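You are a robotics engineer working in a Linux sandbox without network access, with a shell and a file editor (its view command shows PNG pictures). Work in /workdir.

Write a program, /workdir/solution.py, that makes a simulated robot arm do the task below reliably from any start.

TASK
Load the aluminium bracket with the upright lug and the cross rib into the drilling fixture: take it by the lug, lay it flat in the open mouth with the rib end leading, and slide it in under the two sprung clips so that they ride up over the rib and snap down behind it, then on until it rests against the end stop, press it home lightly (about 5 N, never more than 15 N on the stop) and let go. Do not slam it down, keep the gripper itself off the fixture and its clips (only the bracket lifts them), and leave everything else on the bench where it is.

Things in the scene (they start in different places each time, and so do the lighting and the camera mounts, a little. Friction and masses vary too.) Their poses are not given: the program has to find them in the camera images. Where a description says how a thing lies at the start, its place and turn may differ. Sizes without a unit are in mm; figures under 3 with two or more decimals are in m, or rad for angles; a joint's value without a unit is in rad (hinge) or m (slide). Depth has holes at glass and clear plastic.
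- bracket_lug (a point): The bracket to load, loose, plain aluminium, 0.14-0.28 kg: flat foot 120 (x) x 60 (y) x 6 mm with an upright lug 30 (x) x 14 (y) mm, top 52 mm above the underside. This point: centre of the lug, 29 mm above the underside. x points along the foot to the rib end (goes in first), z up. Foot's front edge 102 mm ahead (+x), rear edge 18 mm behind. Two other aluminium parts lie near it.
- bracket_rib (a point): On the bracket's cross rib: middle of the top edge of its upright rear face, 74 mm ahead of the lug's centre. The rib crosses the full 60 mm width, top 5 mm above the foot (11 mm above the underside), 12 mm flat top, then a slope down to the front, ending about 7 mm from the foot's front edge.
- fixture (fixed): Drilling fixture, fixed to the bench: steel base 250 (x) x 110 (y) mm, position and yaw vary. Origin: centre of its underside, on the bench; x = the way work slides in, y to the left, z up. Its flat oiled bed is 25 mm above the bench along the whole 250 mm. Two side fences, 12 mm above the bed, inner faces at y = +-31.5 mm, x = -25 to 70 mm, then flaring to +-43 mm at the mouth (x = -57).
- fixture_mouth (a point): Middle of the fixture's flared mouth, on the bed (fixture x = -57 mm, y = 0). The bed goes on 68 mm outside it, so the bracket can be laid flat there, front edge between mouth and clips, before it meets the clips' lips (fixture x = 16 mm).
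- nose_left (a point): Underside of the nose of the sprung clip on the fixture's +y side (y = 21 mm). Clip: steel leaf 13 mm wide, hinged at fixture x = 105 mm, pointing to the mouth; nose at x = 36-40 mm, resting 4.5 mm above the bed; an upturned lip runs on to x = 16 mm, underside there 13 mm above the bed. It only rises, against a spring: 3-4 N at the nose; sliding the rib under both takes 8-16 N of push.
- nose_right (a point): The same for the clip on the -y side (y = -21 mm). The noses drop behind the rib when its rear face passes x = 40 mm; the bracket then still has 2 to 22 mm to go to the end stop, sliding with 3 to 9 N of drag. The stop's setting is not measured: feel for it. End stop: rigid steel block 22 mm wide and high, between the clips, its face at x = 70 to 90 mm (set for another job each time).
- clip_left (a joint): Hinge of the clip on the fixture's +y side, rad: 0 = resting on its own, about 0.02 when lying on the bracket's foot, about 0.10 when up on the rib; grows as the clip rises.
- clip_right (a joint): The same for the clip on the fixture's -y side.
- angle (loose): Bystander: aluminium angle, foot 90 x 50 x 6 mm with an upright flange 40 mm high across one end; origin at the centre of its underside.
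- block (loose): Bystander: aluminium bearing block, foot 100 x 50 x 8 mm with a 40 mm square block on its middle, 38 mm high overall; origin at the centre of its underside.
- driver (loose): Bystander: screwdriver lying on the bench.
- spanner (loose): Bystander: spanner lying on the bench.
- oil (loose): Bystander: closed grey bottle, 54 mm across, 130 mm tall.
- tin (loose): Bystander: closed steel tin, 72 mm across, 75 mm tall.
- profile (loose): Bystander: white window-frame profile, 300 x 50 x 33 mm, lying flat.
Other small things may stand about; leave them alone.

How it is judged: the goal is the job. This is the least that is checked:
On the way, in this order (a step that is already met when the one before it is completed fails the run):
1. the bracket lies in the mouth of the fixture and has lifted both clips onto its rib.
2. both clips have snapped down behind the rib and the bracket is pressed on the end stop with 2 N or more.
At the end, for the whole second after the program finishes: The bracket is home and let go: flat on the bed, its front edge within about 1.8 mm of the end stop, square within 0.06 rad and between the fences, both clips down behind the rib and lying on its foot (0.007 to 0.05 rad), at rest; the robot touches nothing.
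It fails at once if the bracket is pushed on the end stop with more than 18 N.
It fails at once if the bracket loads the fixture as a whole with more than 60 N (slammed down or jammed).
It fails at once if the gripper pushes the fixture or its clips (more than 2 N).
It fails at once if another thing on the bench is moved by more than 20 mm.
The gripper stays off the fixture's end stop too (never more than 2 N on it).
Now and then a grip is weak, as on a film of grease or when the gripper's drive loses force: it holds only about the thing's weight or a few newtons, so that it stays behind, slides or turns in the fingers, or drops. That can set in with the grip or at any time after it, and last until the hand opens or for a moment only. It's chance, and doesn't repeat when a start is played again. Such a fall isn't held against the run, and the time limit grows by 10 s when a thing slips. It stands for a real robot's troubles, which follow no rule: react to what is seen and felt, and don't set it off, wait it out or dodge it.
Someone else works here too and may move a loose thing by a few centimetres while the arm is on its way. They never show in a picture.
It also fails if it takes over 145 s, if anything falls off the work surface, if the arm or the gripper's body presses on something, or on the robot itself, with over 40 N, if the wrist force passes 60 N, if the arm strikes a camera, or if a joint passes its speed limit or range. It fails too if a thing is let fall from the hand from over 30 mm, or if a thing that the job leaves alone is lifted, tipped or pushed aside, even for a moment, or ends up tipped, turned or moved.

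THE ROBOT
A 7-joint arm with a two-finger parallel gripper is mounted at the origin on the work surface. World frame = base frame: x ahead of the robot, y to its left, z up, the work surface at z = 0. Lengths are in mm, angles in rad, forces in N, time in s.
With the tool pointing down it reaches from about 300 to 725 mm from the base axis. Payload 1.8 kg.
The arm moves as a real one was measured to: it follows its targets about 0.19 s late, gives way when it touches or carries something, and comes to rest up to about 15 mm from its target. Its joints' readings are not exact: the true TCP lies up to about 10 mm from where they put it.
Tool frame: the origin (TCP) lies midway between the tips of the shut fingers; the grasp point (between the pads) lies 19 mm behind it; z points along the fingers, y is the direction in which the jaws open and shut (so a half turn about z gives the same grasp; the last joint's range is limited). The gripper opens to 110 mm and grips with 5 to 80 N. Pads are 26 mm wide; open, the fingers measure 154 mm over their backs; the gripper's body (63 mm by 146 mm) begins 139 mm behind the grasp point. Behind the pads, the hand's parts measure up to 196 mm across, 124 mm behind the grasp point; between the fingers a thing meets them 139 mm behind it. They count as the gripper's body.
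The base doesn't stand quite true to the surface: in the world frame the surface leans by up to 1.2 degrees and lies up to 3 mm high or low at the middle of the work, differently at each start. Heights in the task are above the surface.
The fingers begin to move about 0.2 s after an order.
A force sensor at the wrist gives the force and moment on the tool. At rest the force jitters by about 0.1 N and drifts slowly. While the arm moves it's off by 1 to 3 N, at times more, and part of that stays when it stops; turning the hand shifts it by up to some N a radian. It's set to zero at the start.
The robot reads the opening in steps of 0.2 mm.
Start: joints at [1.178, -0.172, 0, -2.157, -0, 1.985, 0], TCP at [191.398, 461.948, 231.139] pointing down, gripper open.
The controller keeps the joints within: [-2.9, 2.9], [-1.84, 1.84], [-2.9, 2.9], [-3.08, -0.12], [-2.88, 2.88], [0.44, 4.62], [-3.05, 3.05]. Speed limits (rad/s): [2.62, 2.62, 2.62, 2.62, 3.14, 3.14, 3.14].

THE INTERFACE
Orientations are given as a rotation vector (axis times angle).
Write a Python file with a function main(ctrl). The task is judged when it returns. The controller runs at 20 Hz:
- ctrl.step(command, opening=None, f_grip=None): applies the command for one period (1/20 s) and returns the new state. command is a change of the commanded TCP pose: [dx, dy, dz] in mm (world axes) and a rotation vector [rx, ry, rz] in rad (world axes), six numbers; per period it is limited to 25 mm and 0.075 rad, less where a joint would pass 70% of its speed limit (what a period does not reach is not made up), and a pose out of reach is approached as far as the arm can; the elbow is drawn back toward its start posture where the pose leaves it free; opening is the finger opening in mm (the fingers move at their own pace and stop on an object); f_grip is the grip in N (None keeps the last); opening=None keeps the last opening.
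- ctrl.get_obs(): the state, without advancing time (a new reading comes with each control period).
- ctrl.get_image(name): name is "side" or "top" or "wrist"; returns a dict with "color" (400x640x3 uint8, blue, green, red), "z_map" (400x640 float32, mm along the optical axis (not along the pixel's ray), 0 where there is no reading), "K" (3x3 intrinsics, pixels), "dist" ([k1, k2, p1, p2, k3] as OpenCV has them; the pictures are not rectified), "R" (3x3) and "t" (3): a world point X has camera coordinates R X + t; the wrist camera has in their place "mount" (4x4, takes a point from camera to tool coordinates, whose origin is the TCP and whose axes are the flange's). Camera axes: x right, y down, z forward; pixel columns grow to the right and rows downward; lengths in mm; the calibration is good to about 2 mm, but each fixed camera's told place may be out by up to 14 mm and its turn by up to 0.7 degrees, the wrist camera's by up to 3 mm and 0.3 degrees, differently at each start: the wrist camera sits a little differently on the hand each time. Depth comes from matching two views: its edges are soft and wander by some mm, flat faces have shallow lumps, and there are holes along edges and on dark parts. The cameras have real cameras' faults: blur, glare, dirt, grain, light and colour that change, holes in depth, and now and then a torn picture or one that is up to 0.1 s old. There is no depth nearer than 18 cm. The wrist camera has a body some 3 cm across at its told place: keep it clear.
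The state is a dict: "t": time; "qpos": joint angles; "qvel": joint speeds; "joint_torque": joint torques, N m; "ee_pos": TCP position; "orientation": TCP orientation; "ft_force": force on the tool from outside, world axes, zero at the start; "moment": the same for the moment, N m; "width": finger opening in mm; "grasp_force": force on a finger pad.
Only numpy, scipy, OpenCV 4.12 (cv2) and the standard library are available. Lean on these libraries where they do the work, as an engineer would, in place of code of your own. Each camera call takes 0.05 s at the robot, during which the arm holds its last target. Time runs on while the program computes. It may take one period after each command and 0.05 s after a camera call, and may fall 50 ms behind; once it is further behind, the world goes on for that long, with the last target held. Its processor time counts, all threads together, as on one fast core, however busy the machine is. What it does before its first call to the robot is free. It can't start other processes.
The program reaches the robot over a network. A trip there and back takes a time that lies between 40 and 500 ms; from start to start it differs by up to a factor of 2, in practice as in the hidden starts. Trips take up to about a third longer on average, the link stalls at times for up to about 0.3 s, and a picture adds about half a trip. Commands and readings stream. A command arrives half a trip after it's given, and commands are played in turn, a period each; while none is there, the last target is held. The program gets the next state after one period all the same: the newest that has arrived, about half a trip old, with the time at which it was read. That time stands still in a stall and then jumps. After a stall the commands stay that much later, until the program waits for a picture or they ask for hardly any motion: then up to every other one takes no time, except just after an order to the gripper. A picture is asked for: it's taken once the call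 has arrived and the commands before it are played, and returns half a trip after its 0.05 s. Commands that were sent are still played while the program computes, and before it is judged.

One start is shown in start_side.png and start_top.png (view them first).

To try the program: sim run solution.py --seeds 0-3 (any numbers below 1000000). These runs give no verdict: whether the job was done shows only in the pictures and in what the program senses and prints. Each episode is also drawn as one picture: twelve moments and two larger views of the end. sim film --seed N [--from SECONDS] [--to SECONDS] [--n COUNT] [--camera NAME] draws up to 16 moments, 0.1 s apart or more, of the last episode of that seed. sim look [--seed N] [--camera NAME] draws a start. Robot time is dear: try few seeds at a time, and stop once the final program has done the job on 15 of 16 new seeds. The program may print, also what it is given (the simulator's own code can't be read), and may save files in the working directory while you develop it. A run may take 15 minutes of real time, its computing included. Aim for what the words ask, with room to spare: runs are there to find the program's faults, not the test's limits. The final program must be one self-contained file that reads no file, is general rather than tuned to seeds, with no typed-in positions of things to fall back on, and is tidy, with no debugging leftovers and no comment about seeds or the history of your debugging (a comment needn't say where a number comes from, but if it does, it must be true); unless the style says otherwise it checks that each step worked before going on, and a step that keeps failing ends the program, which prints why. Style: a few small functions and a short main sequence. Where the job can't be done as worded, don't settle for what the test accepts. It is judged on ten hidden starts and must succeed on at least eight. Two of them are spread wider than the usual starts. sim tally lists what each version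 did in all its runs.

View /workdir/start_side.png

View /workdir/start_top.png

```bash
cd /workdir; ls -la; sim --help; sim run --help; sim look --help; nproc; python3 -c "import cv2,scipy,numpy;print(cv2.__version__,scipy.__version__,numpy.__version__)"; python3 -c "import matplotlib"
```

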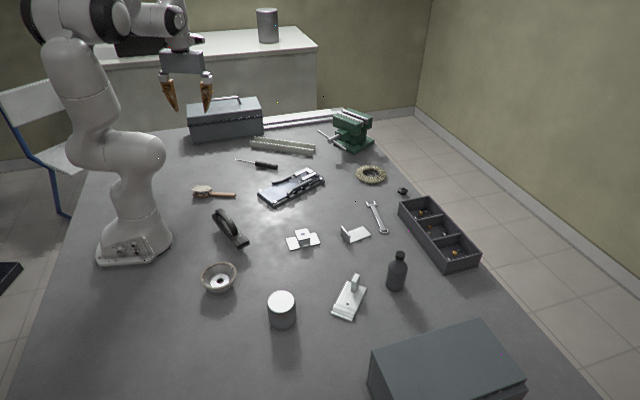

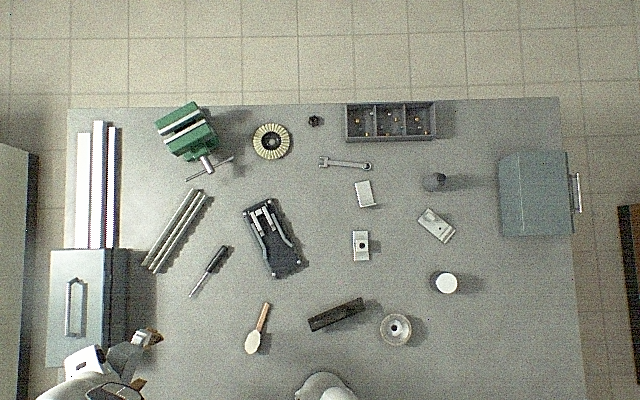

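```text
total 944
drwxr-xr-x  3 agent agent   4096 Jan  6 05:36 .
drwxr-xr-x 23 root  root    4096 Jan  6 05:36 ..
drwxr-xr-x  2 agent agent   4096 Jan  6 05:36 pics
-rw-r--r--  1 agent agent 360937 Jan  1  1970 start_side.png
-rw-r--r--  1 agent agent 589641 Jan  1  1970 start_top.png
usage: sim [-h] {run,look,film,tally} ...

positional arguments:
  {run,look,film,tally}

options:
  -h, --help            show this help message and exit
usage: sim run [-h] [--seeds SEEDS] [--film] program

positional arguments:
  program

options:
  -h, --help     show this help message and exit
  --seeds SEEDS
  --film
usage: sim look [-h] [--seed SEED] [--camera CAMERA]

options:
  -h, --help       show this help message and exit
  --seed SEED
  --camera CAMERA
4
4.12.0 1.16.1 2.3.5
Traceback (most recent call last):
  File "<string>", line 1, in <module>
    import matplotlib
ModuleNotFoundError: No module named 'matplotlib'
```

```bash
cd /workdir; for s in 1 2 3; do sim look --seed $s --camera top; done; sim look --seed 1 --camera wrist; sim look --seed 4; ls pics; sim tally
```

```text
picture: /workdir/pics/look_1.png
picture: /workdir/pics/look_2.png
picture: /workdir/pics/look_3.png
picture: /workdir/pics/look_4.png
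picture: /workdir/pics/look_5.png
look_1.png
look_2.png
look_3.png
look_4.png
look_5.png
no runs yet
```

```bash
cd /workdir; for s in 5 6 7 8 9 10; do sim look --seed $s --camera top; done; python3 -c "
import cv2,numpy as np
im=[cv2.imread(f'pics/look_{i}.png') for i in range(1,12)]
print([i.shape for i in im])
im=[cv2.resize(im[i],(640,400)) for i in (0,1,2,3,5,6,7,8,9)]
cv2.imwrite('m.png',np.vstack([np.hstack(im[i:i+3]) for i in (0,3,6)]))"
```

View /workdir/m.png

```text
picture: /workdir/pics/look_6.png
picture: /workdir/pics/look_7.png
picture: /workdir/pics/look_8.png
picture: /workdir/pics/look_9.png
picture: /workdir/pics/look_10.png
picture: /workdir/pics/look_11.png
[(400, 640, 3), (400, 640, 3), (400, 640, 3), (400, 640, 3), (400, 640, 3), (400, 640, 3), (400, 640, 3), (400, 640, 3), (400, 640, 3), (400, 640, 3), (400, 640, 3)]
```

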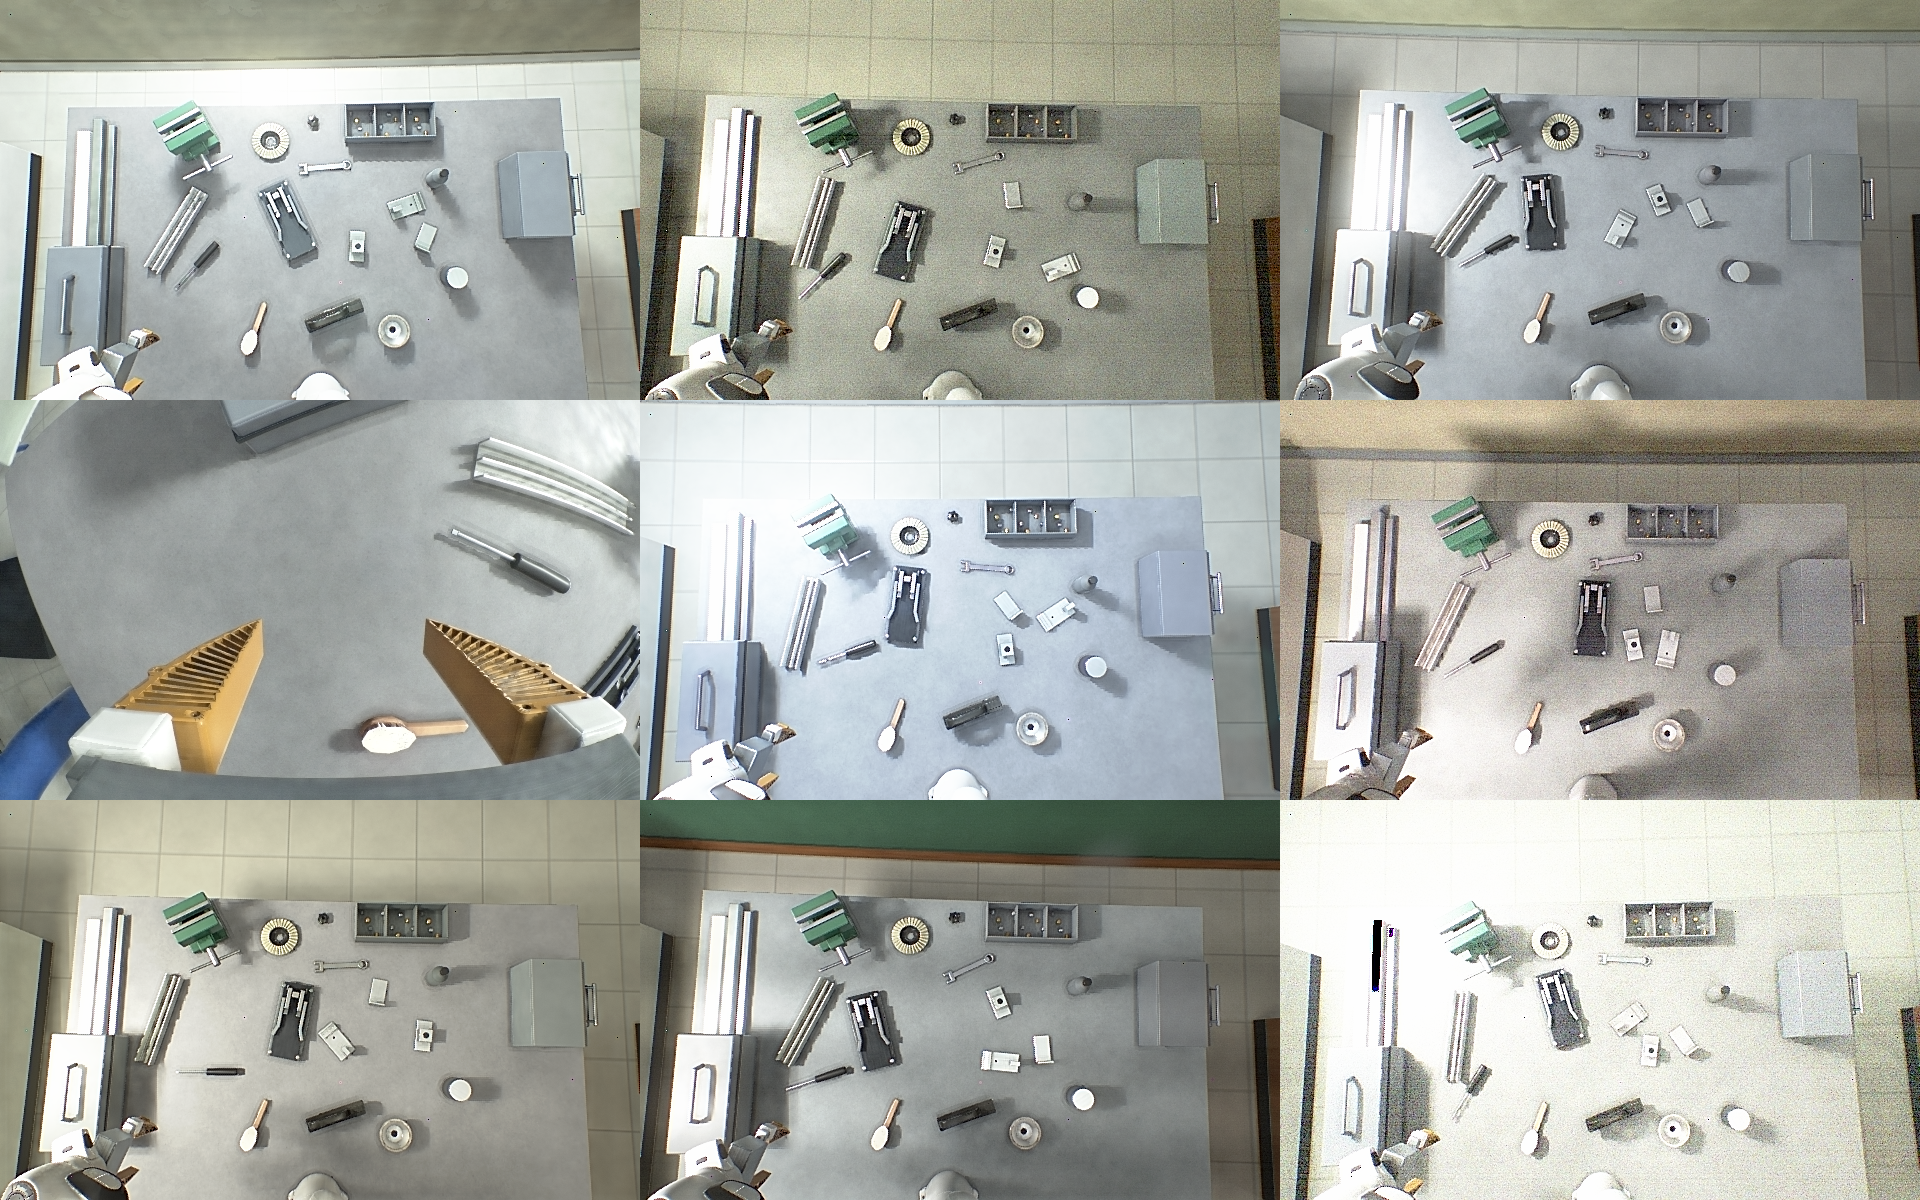

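```bash
cd /workdir; mkdir -p data; cat > ex1.py <<'E'
import numpy as np, pickle, time, os
from scipy.spatial.transform import Rotation as Ro
np.set_printoptions(precision=3,suppress=True,linewidth=200)
def main(ctrl):
    o=ctrl.get_obs(); print(o)
    D={'log':[], 'im':[]}
    for n in ('top','side','wrist','top','top'):
        im=ctrl.get_image(n); D['im'].append((n,im,ctrl.get_obs()))
        print(n,ctrl.get_obs()['t'],{k:v for k,v in im.items() if k not in('color','z_map')})
    P=np.array(o['ee_pos']);R=Ro.from_rotvec(o['orientation']); print(R.as_matrix())
    def go(p,yaw,T):
        nonlocal P,R
        Rt=Ro.from_euler('z',yaw)*Ro.from_euler('x',np.pi)
        d=np.r_[p-P,(Rt*R.inv()).as_rotvec()];n=int(T*20);u=np.linspace(0,1,n+1);s=np.diff(u**3*(10-15*u+6*u*u))
        for k in list(s)+[0]*25:
            o=ctrl.step(d*k);P=P+d[:3]*k;R=Ro.from_rotvec(d[3:]*k)*R;D['log'].append((P,R.as_rotvec(),o))
        print(o['t'],P,o['ee_pos']-P,(Ro.from_rotvec(o['orientation'])*R.inv()).as_rotvec(),o['ft_force'],o['qpos'])
        im=ctrl.get_image('wrist'); D['im'].append(('wrist',im,ctrl.get_obs()))
    go(np.array([450,100,200]),0,3)
    go(np.array([450,100,110]),0,1.5)
    go(np.array([450,-150,200]),0,2)
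    go(np.array([480,-150,160]),1.5,2)
    go(np.array([480,-150,160]),-1.5,3)
    pickle.dump(D,open(f'data/ex1_{len(os.listdir("data"))}.pkl','wb'))
E
time sim run ex1.py --seeds 1
```

```text
seed 1: ran (25.01 s)
  peaks (forces smoothed over 0.04 s; joint_speed as a share of its limit): {'wrist_N': 0.92, 'joint_speed': 0.47}
  printed:
    {'t': 0.0, 'qpos': array([ 1.178, -0.172, -0.   , -2.156,  0.   ,  1.985, -0.   ]), 'qvel': array([-0.   , -0.   ,  0.001,  0.   ,  0.   ,  0.   ,  0.   ]), 'joint_torque': array([ -0.44 , -26.798,  -0.624,  25.077,   0.751,   2.644,   0.037]), 'ee_pos': array([191.527, 462.196, 231.527]), 'orientation': array([-2.612, -1.745, -0.001]), 'ft_force': array([0., 0., 0.]), 'moment': array([ 0.006, -0.013,  0.004]), 'grasp_force': 0.0, 'width': 110.40899999999999}
    top 0.4167 {'K': array([[396.5,   0. , 321. ],
           [  0. , 396.5, 210.4],
           [  0. ,   0. ,   1. ]]), 'dist': array([0.036, 0.   , 0.   , 0.   , 0.   ]), 'R': array([[-0.02 , -1.   , -0.007],
           [-0.996,  0.021, -0.09 ],
           [ 0.09 ,  0.005, -0.996]]), 't': array([  16.601,  583.07 , 1287.78 ])}
    side 1.0083 {'K': array([[366.35,   0.  , 321.98],
           [  0.  , 366.46, 193.03],
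           [  0.  ,   0.  ,   1.  ]]), 'dist': array([-0.033,  0.037, -0.   , -0.   , -0.013]), 'R': array([[ 0.942, -0.332, -0.04 ],
           [-0.236, -0.577, -0.782],
           [ 0.237,  0.746, -0.622]]), 't': array([-560.102,  166.249, 1163.293])}
    wrist 1.6 {'K': array([[346.68,   0.  , 319.5 ],
           [  0.  , 346.25, 199.5 ],
           [  0.  ,   0.  ,   1.  ]]), 'dist': array([-0.199,  0.02 ,  0.   ,  0.   ,  0.   ]), 'mount': array([[   0.   ,   -0.973,   -0.233,   77.34 ],
           [   1.   ,    0.   ,    0.001,  -18.511],
           [  -0.001,   -0.233,    0.973, -221.159],
           [   0.   ,    0.   ,    0.   ,    1.   ]])}
    top 2.1917 {'K': array([[396.5,   0. , 321. ],
           [  0. , 396.5, 210.4],
           [  0. ,   0. ,   1. ]]), 'dist': array([0.036, 0.   , 0.   , 0.   , 0.   ]), 'R': array([[-0.02 , -1.   , -0.007],
           [-0.996,  0.021, -0.09 ],
           [ 0.09 ,  0.005, -0.996]]), 't': array([  16.601,  583.07 , 1287.78 ])}
    top 2.775 {'K': array([[396.5,   0. , 321. ],
           [  0. , 396.5, 210.4],
           [  0. ,   0. ,   1. ]]), 'dist': array([0.036, 0.   , 0.   , 0.   , 0.   ]), 'R': array([[-0.02 , -1.   , -0.007],
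           [-0.996,  0.021, -0.09 ],
           [ 0.09 ,  0.005, -0.996]]), 't': array([  16.601,  583.07 , 1287.78 ])}
    [[ 0.383  0.924  0.   ]
     [ 0.924 -0.383  0.001]
     [ 0.001 -0.    -1.   ]]
    7.025 [450. 100. 200.] [-6.442 -6.054 -2.054] [-0.015  0.006  0.015] [-3.376  0.232  0.33 ] [ 0.442 -0.285 -0.211 -2.351 -0.082  2.061  0.263]
    10.3667 [450. 100. 110.] [-0.978 -5.25   1.067] [-0.024  0.008 -0.007] [-3.6    0.135  0.274] [ 0.313 -0.146 -0.092 -2.453 -0.047  2.294  0.26 ]
    14.2167 [ 450. -150.  200.] [ 0.577  2.513 -3.541] [-0.002 -0.014 -0.013] [-3.234  0.102 -0.187] [-0.103 -0.242 -0.205 -2.319 -0.053  2.095 -0.262]
    18.075 [ 480. -150.  160.] [-9.184 -0.627 -1.658] [-0.016  0.016 -0.008] [0.753 1.134 0.315] [-0.167 -0.113 -0.128 -2.283 -0.041  2.159 -1.764]
    22.9333 [ 480. -150.  160.] [-9.285 -2.596 -1.759] [-0.014  0.018  0.263] [-4.619  3.424  0.247] [-0.33  -0.111  0.028 -2.282 -0.02   2.16   0.946]
seed 1 drawn, picture: /workdir/pics/film_1_1.png
1 run

real	0m17.816s
user	0m0.016s
sys	0m0.008s
```

```bash
cd /workdir; cat > v.py <<'E'
import pickle,cv2,numpy as np,sys
from scipy.spatial.transform import Rotation as Ro
D=pickle.load(open('data/ex1_0.pkl','rb'))
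rows=[]
for n,im,o in [D['im'][i] for i in (0,5,6,7,8)]:
    u,v=np.meshgrid(np.arange(640.),np.arange(400.))
    r=cv2.undistortPointsIter(np.dstack([u,v]).reshape(-1,1,2),im['K'],im['dist'],None,None,(3,30,1e-6)).reshape(400,640,2)
    X=np.dstack([r,np.ones((400,640))])*im['z_map'][...,None]
    if n=='wrist':
        M=im['mount'];X=(X@M[:3,:3].T+M[:3,3])@Ro.from_rotvec(o['orientation']).as_matrix().T+o['ee_pos']
    else: X=(X-im['t'])@im['R']
    h=cv2.applyColorMap(np.clip((X[...,2]+15)*3.2,0,255).astype('uint8'),cv2.COLORMAP_TURBO);h[im['z_map']==0]=0
    rows.append(np.hstack([im['color'],h]))
cv2.imwrite('m.png',np.vstack(rows))
E
python3 v.py; python3 -c "
import pickle,numpy as np
np.set_printoptions(precision=2,suppress=True,linewidth=200)
D=pickle.load(open('data/ex1_0.pkl','rb'))
for P,r,o in D['log'][85:205:2]: print(o['t'],P,o['ee_pos'],o['ft_force'],o['moment'])"
```

View /workdir/m.png

```text
7.6667 [450.   100.   199.97] [443.7   93.08 197.95] [-3.51 -0.09  0.16] [ 0.09 -0.02 -0.02]
7.7667 [450.   100.   199.23] [443.71  93.05 197.91] [-3.52  0.09  0.28] [ 0.07 -0.01 -0.01]
7.875 [450.   100.   196.81] [443.7   93.04 197.9 ] [-3.35  0.03  0.15] [ 0.07 -0.02 -0.01]
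7.9667 [450.   100.   192.19] [443.71  93.04 197.91] [-3.24 -0.03  0.26] [ 0.07 -0.02 -0.03]
8.075 [450.   100.   185.32] [443.72  93.03 197.9 ] [-3.41  0.03  0.31] [ 0.06 -0.02 -0.01]
8.175 [450.   100.   176.46] [443.72  93.08 197.92] [-3.48  0.25  0.46] [ 0.08 -0.   -0.01]
8.2667 [450.   100.   166.12] [443.87  93.15 197.81] [-3.72  0.02  0.06] [ 0.07 -0.03 -0.03]
8.375 [450. 100. 155.] [444.52  93.32 197.09] [-3.84 -0.07  0.93] [ 0.07 -0.02 -0.02]
8.4667 [450.   100.   143.88] [445.66  93.56 195.46] [-3.6  -0.04  0.31] [ 0.07  0.   -0.01]
8.575 [450.   100.   133.54] [447.63  94.   191.42] [-3.11 -0.02  0.45] [ 0.06 -0.04 -0.03]
8.675 [450.   100.   124.68] [449.01  94.38 184.47] [-3.6  -0.16  0.2 ] [ 0.07 -0.05 -0.03]
8.7667 [450.   100.   117.81] [449.54  94.59 175.64] [-2.74  0.01  0.6 ] [ 0.08 -0.02  0.01]
8.8667 [450.   100.   113.19] [449.56  94.7  164.4 ] [-3.91 -0.43  0.43] [ 0.09 -0.03 -0.02]
8.9667 [450.   100.   110.77] [449.34  94.75 152.63] [-3.56 -0.44  0.  ] [ 0.09 -0.02 -0.02]
9.0667 [450.   100.   110.03] [449.05  94.76 141.31] [-3.36  0.01 -0.07] [ 0.08 -0.01 -0.02]
9.175 [450. 100. 110.] [448.75  94.74 130.42] [-3.    0.22 -0.1 ] [ 0.08 -0.03 -0.01]
9.275 [450. 100. 110.] [448.55  94.72 122.26] [-3.59  0.51 -0.33] [ 0.1  -0.02 -0.02]
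9.375 [450. 100. 110.] [448.46  94.68 116.27] [-3.86 -0.88 -0.22] [ 0.09 -0.02 -0.02]
9.4667 [450. 100. 110.] [448.47  94.65 112.83] [-3.3   0.2  -0.22] [ 0.08 -0.02 -0.02]
9.575 [450. 100. 110.] [448.64  94.65 111.07] [-3.31  0.37  0.39] [ 0.08 -0.03 -0.01]
9.6667 [450. 100. 110.] [448.81  94.68 110.87] [-3.31  0.23  0.39] [ 0.09 -0.02 -0.01]
9.775 [450. 100. 110.] [448.96  94.72 110.94] [-3.56  0.32  0.57] [ 0.08 -0.04 -0.01]
9.875 [450. 100. 110.] [448.99  94.71 110.96] [-3.48  0.37  0.64] [ 0.08 -0.03 -0.02]
9.975 [450. 100. 110.] [449.    94.71 110.99] [-3.5   0.36  0.38] [ 0.08 -0.02 -0.02]
10.0667 [450. 100. 110.] [449.02  94.73 111.02] [-3.51  0.36  0.27] [ 0.1  -0.04 -0.01]
10.175 [450. 100. 110.] [449.02  94.74 111.04] [-3.55  0.2   0.57] [ 0.08 -0.01 -0.01]
10.275 [450. 100. 110.] [449.02  94.74 111.05] [-3.49  0.14  0.12] [ 0.09 -0.05 -0.01]
10.3667 [450. 100. 110.] [449.02  94.75 111.07] [-3.6   0.13  0.27] [ 0.08 -0.04 -0.01]
11.0667 [450.    99.71 110.1 ] [449.05  94.74 111.15] [-3.32  0.13  0.44] [ 0.1  -0.04  0.  ]
11.175 [450.    97.86 110.77] [449.04  94.74 111.15] [-3.29  0.1   0.35] [ 0.09 -0.04 -0.01]
11.275 [450.    93.35 112.4 ] [449.04  94.74 111.15] [-3.51  0.24  0.33] [ 0.08 -0.03 -0.03]
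11.375 [450.    85.52 115.21] [449.05  94.74 111.15] [-2.96  0.16  0.47] [ 0.09 -0.04 -0.02]
11.475 [450.    74.12 119.32] [449.05  94.75 111.15] [-3.47 -0.03  0.4 ] [ 0.09 -0.04 -0.02]
11.575 [450.    59.23 124.68] [449.07  94.6  111.15] [-3.27  0.15  0.32] [ 0.11 -0.03 -0.03]
11.675 [450.    41.21 131.17] [449.28  93.64 111.16] [-3.45 -0.04  0.06] [ 0.12 -0.02 -0.02]
11.7667 [450.    20.64 138.57] [449.77  91.24 111.16] [-3.35  0.67  0.24] [ 0.15 -0.02 -0.01]
11.875 [450.    -1.72 146.62] [450.89  85.69 111.19] [-3.92  0.81  0.33] [ 0.16 -0.   -0.01]
11.9667 [450. -25. 155.] [452.61  78.16 111.92] [-2.83  0.05 -0.08] [ 0.17 -0.   -0.01]
12.075 [450.   -48.28 163.38] [455.86  65.24 114.9 ] [-2.43  1.61 -1.43] [ 0.2  -0.05 -0.01]
12.175 [450.   -70.64 171.43] [457.4   49.05 119.57] [-3.83  1.19  0.  ] [ 0.14 -0.04 -0.  ]
12.2667 [450.   -91.21 178.83] [457.26  31.46 125.22] [-3.02  1.51 -0.81] [ 0.1  -0.04 -0.03]
12.375 [ 450.   -109.23  185.32] [456.06   8.7  133.2 ] [-3.6  -0.37 -0.63] [ 0.07 -0.   -0.01]
12.475 [ 450.   -124.12  190.68] [455.07 -13.16 141.79] [-4.19  0.07 -0.33] [ 0.03 -0.    0.  ]
12.575 [ 450.   -135.52  194.79] [454.57 -35.25 150.96] [-3.13  0.34  0.75] [ 0.01  0.01 -0.02]
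12.675 [ 450.   -143.35  197.6 ] [454.31 -57.4  159.95] [-3.43  0.27  1.64] [-0.03  0.01 -0.02]
12.7667 [ 450.   -147.86  199.23] [454.13 -76.8  167.6 ] [-4.29 -1.26  1.01] [-0.05  0.04 -0.02]
12.875 [ 450.   -149.71  199.9 ] [453.9  -97.39 175.57] [-2.96 -0.63 -0.24] [-0.09  0.03 -0.02]
12.975 [ 450. -150.  200.] [ 453.47 -113.18  182.17] [-2.92 -0.61  0.93] [-0.1   0.03 -0.02]
13.075 [ 450. -150.  200.] [ 452.96 -125.56  187.84] [-3.72  0.24  0.26] [-0.11  0.05 -0.03]
13.1667 [ 450. -150.  200.] [ 452.55 -133.88  191.94] [-3.64  0.23  0.92] [-0.08  0.04  0.  ]
13.2667 [ 450. -150.  200.] [ 452.2  -139.87  195.  ] [-2.85  0.4   0.11] [-0.07  0.06 -0.03]
13.375 [ 450. -150.  200.] [ 451.87 -143.43  196.66] [-3.39  0.11  0.28] [-0.06  0.03 -0.03]
13.475 [ 450. -150.  200.] [ 451.6  -144.85  197.02] [-3.74 -0.14  0.31] [-0.03  0.05 -0.01]
13.5667 [ 450. -150.  200.] [ 451.46 -145.14  196.86] [-3.33  0.03  0.21] [-0.01  0.05 -0.01]
13.675 [ 450. -150.  200.] [ 451.4  -145.07  196.58] [-3.39  0.05  0.06] [ 0.01  0.04 -0.  ]
13.775 [ 450. -150.  200.] [ 451.3  -145.21  196.39] [-3.19  0.44 -0.37] [ 0.02  0.05 -0.03]
13.875 [ 450. -150.  200.] [ 451.14 -145.6   196.3 ] [-3.12  0.15 -0.03] [ 0.02  0.05 -0.01]
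13.975 [ 450. -150.  200.] [ 450.97 -146.18  196.33] [-3.1   0.12 -0.05] [ 0.01  0.04 -0.01]
14.075 [ 450. -150.  200.] [ 450.8  -146.77  196.39] [-3.36  0.49  0.08] [ 0.01  0.06 -0.01]
14.175 [ 450. -150.  200.] [ 450.64 -147.3   196.44] [-3.23  0.28  0.3 ] [ 0.02  0.05 -0.  ]
```

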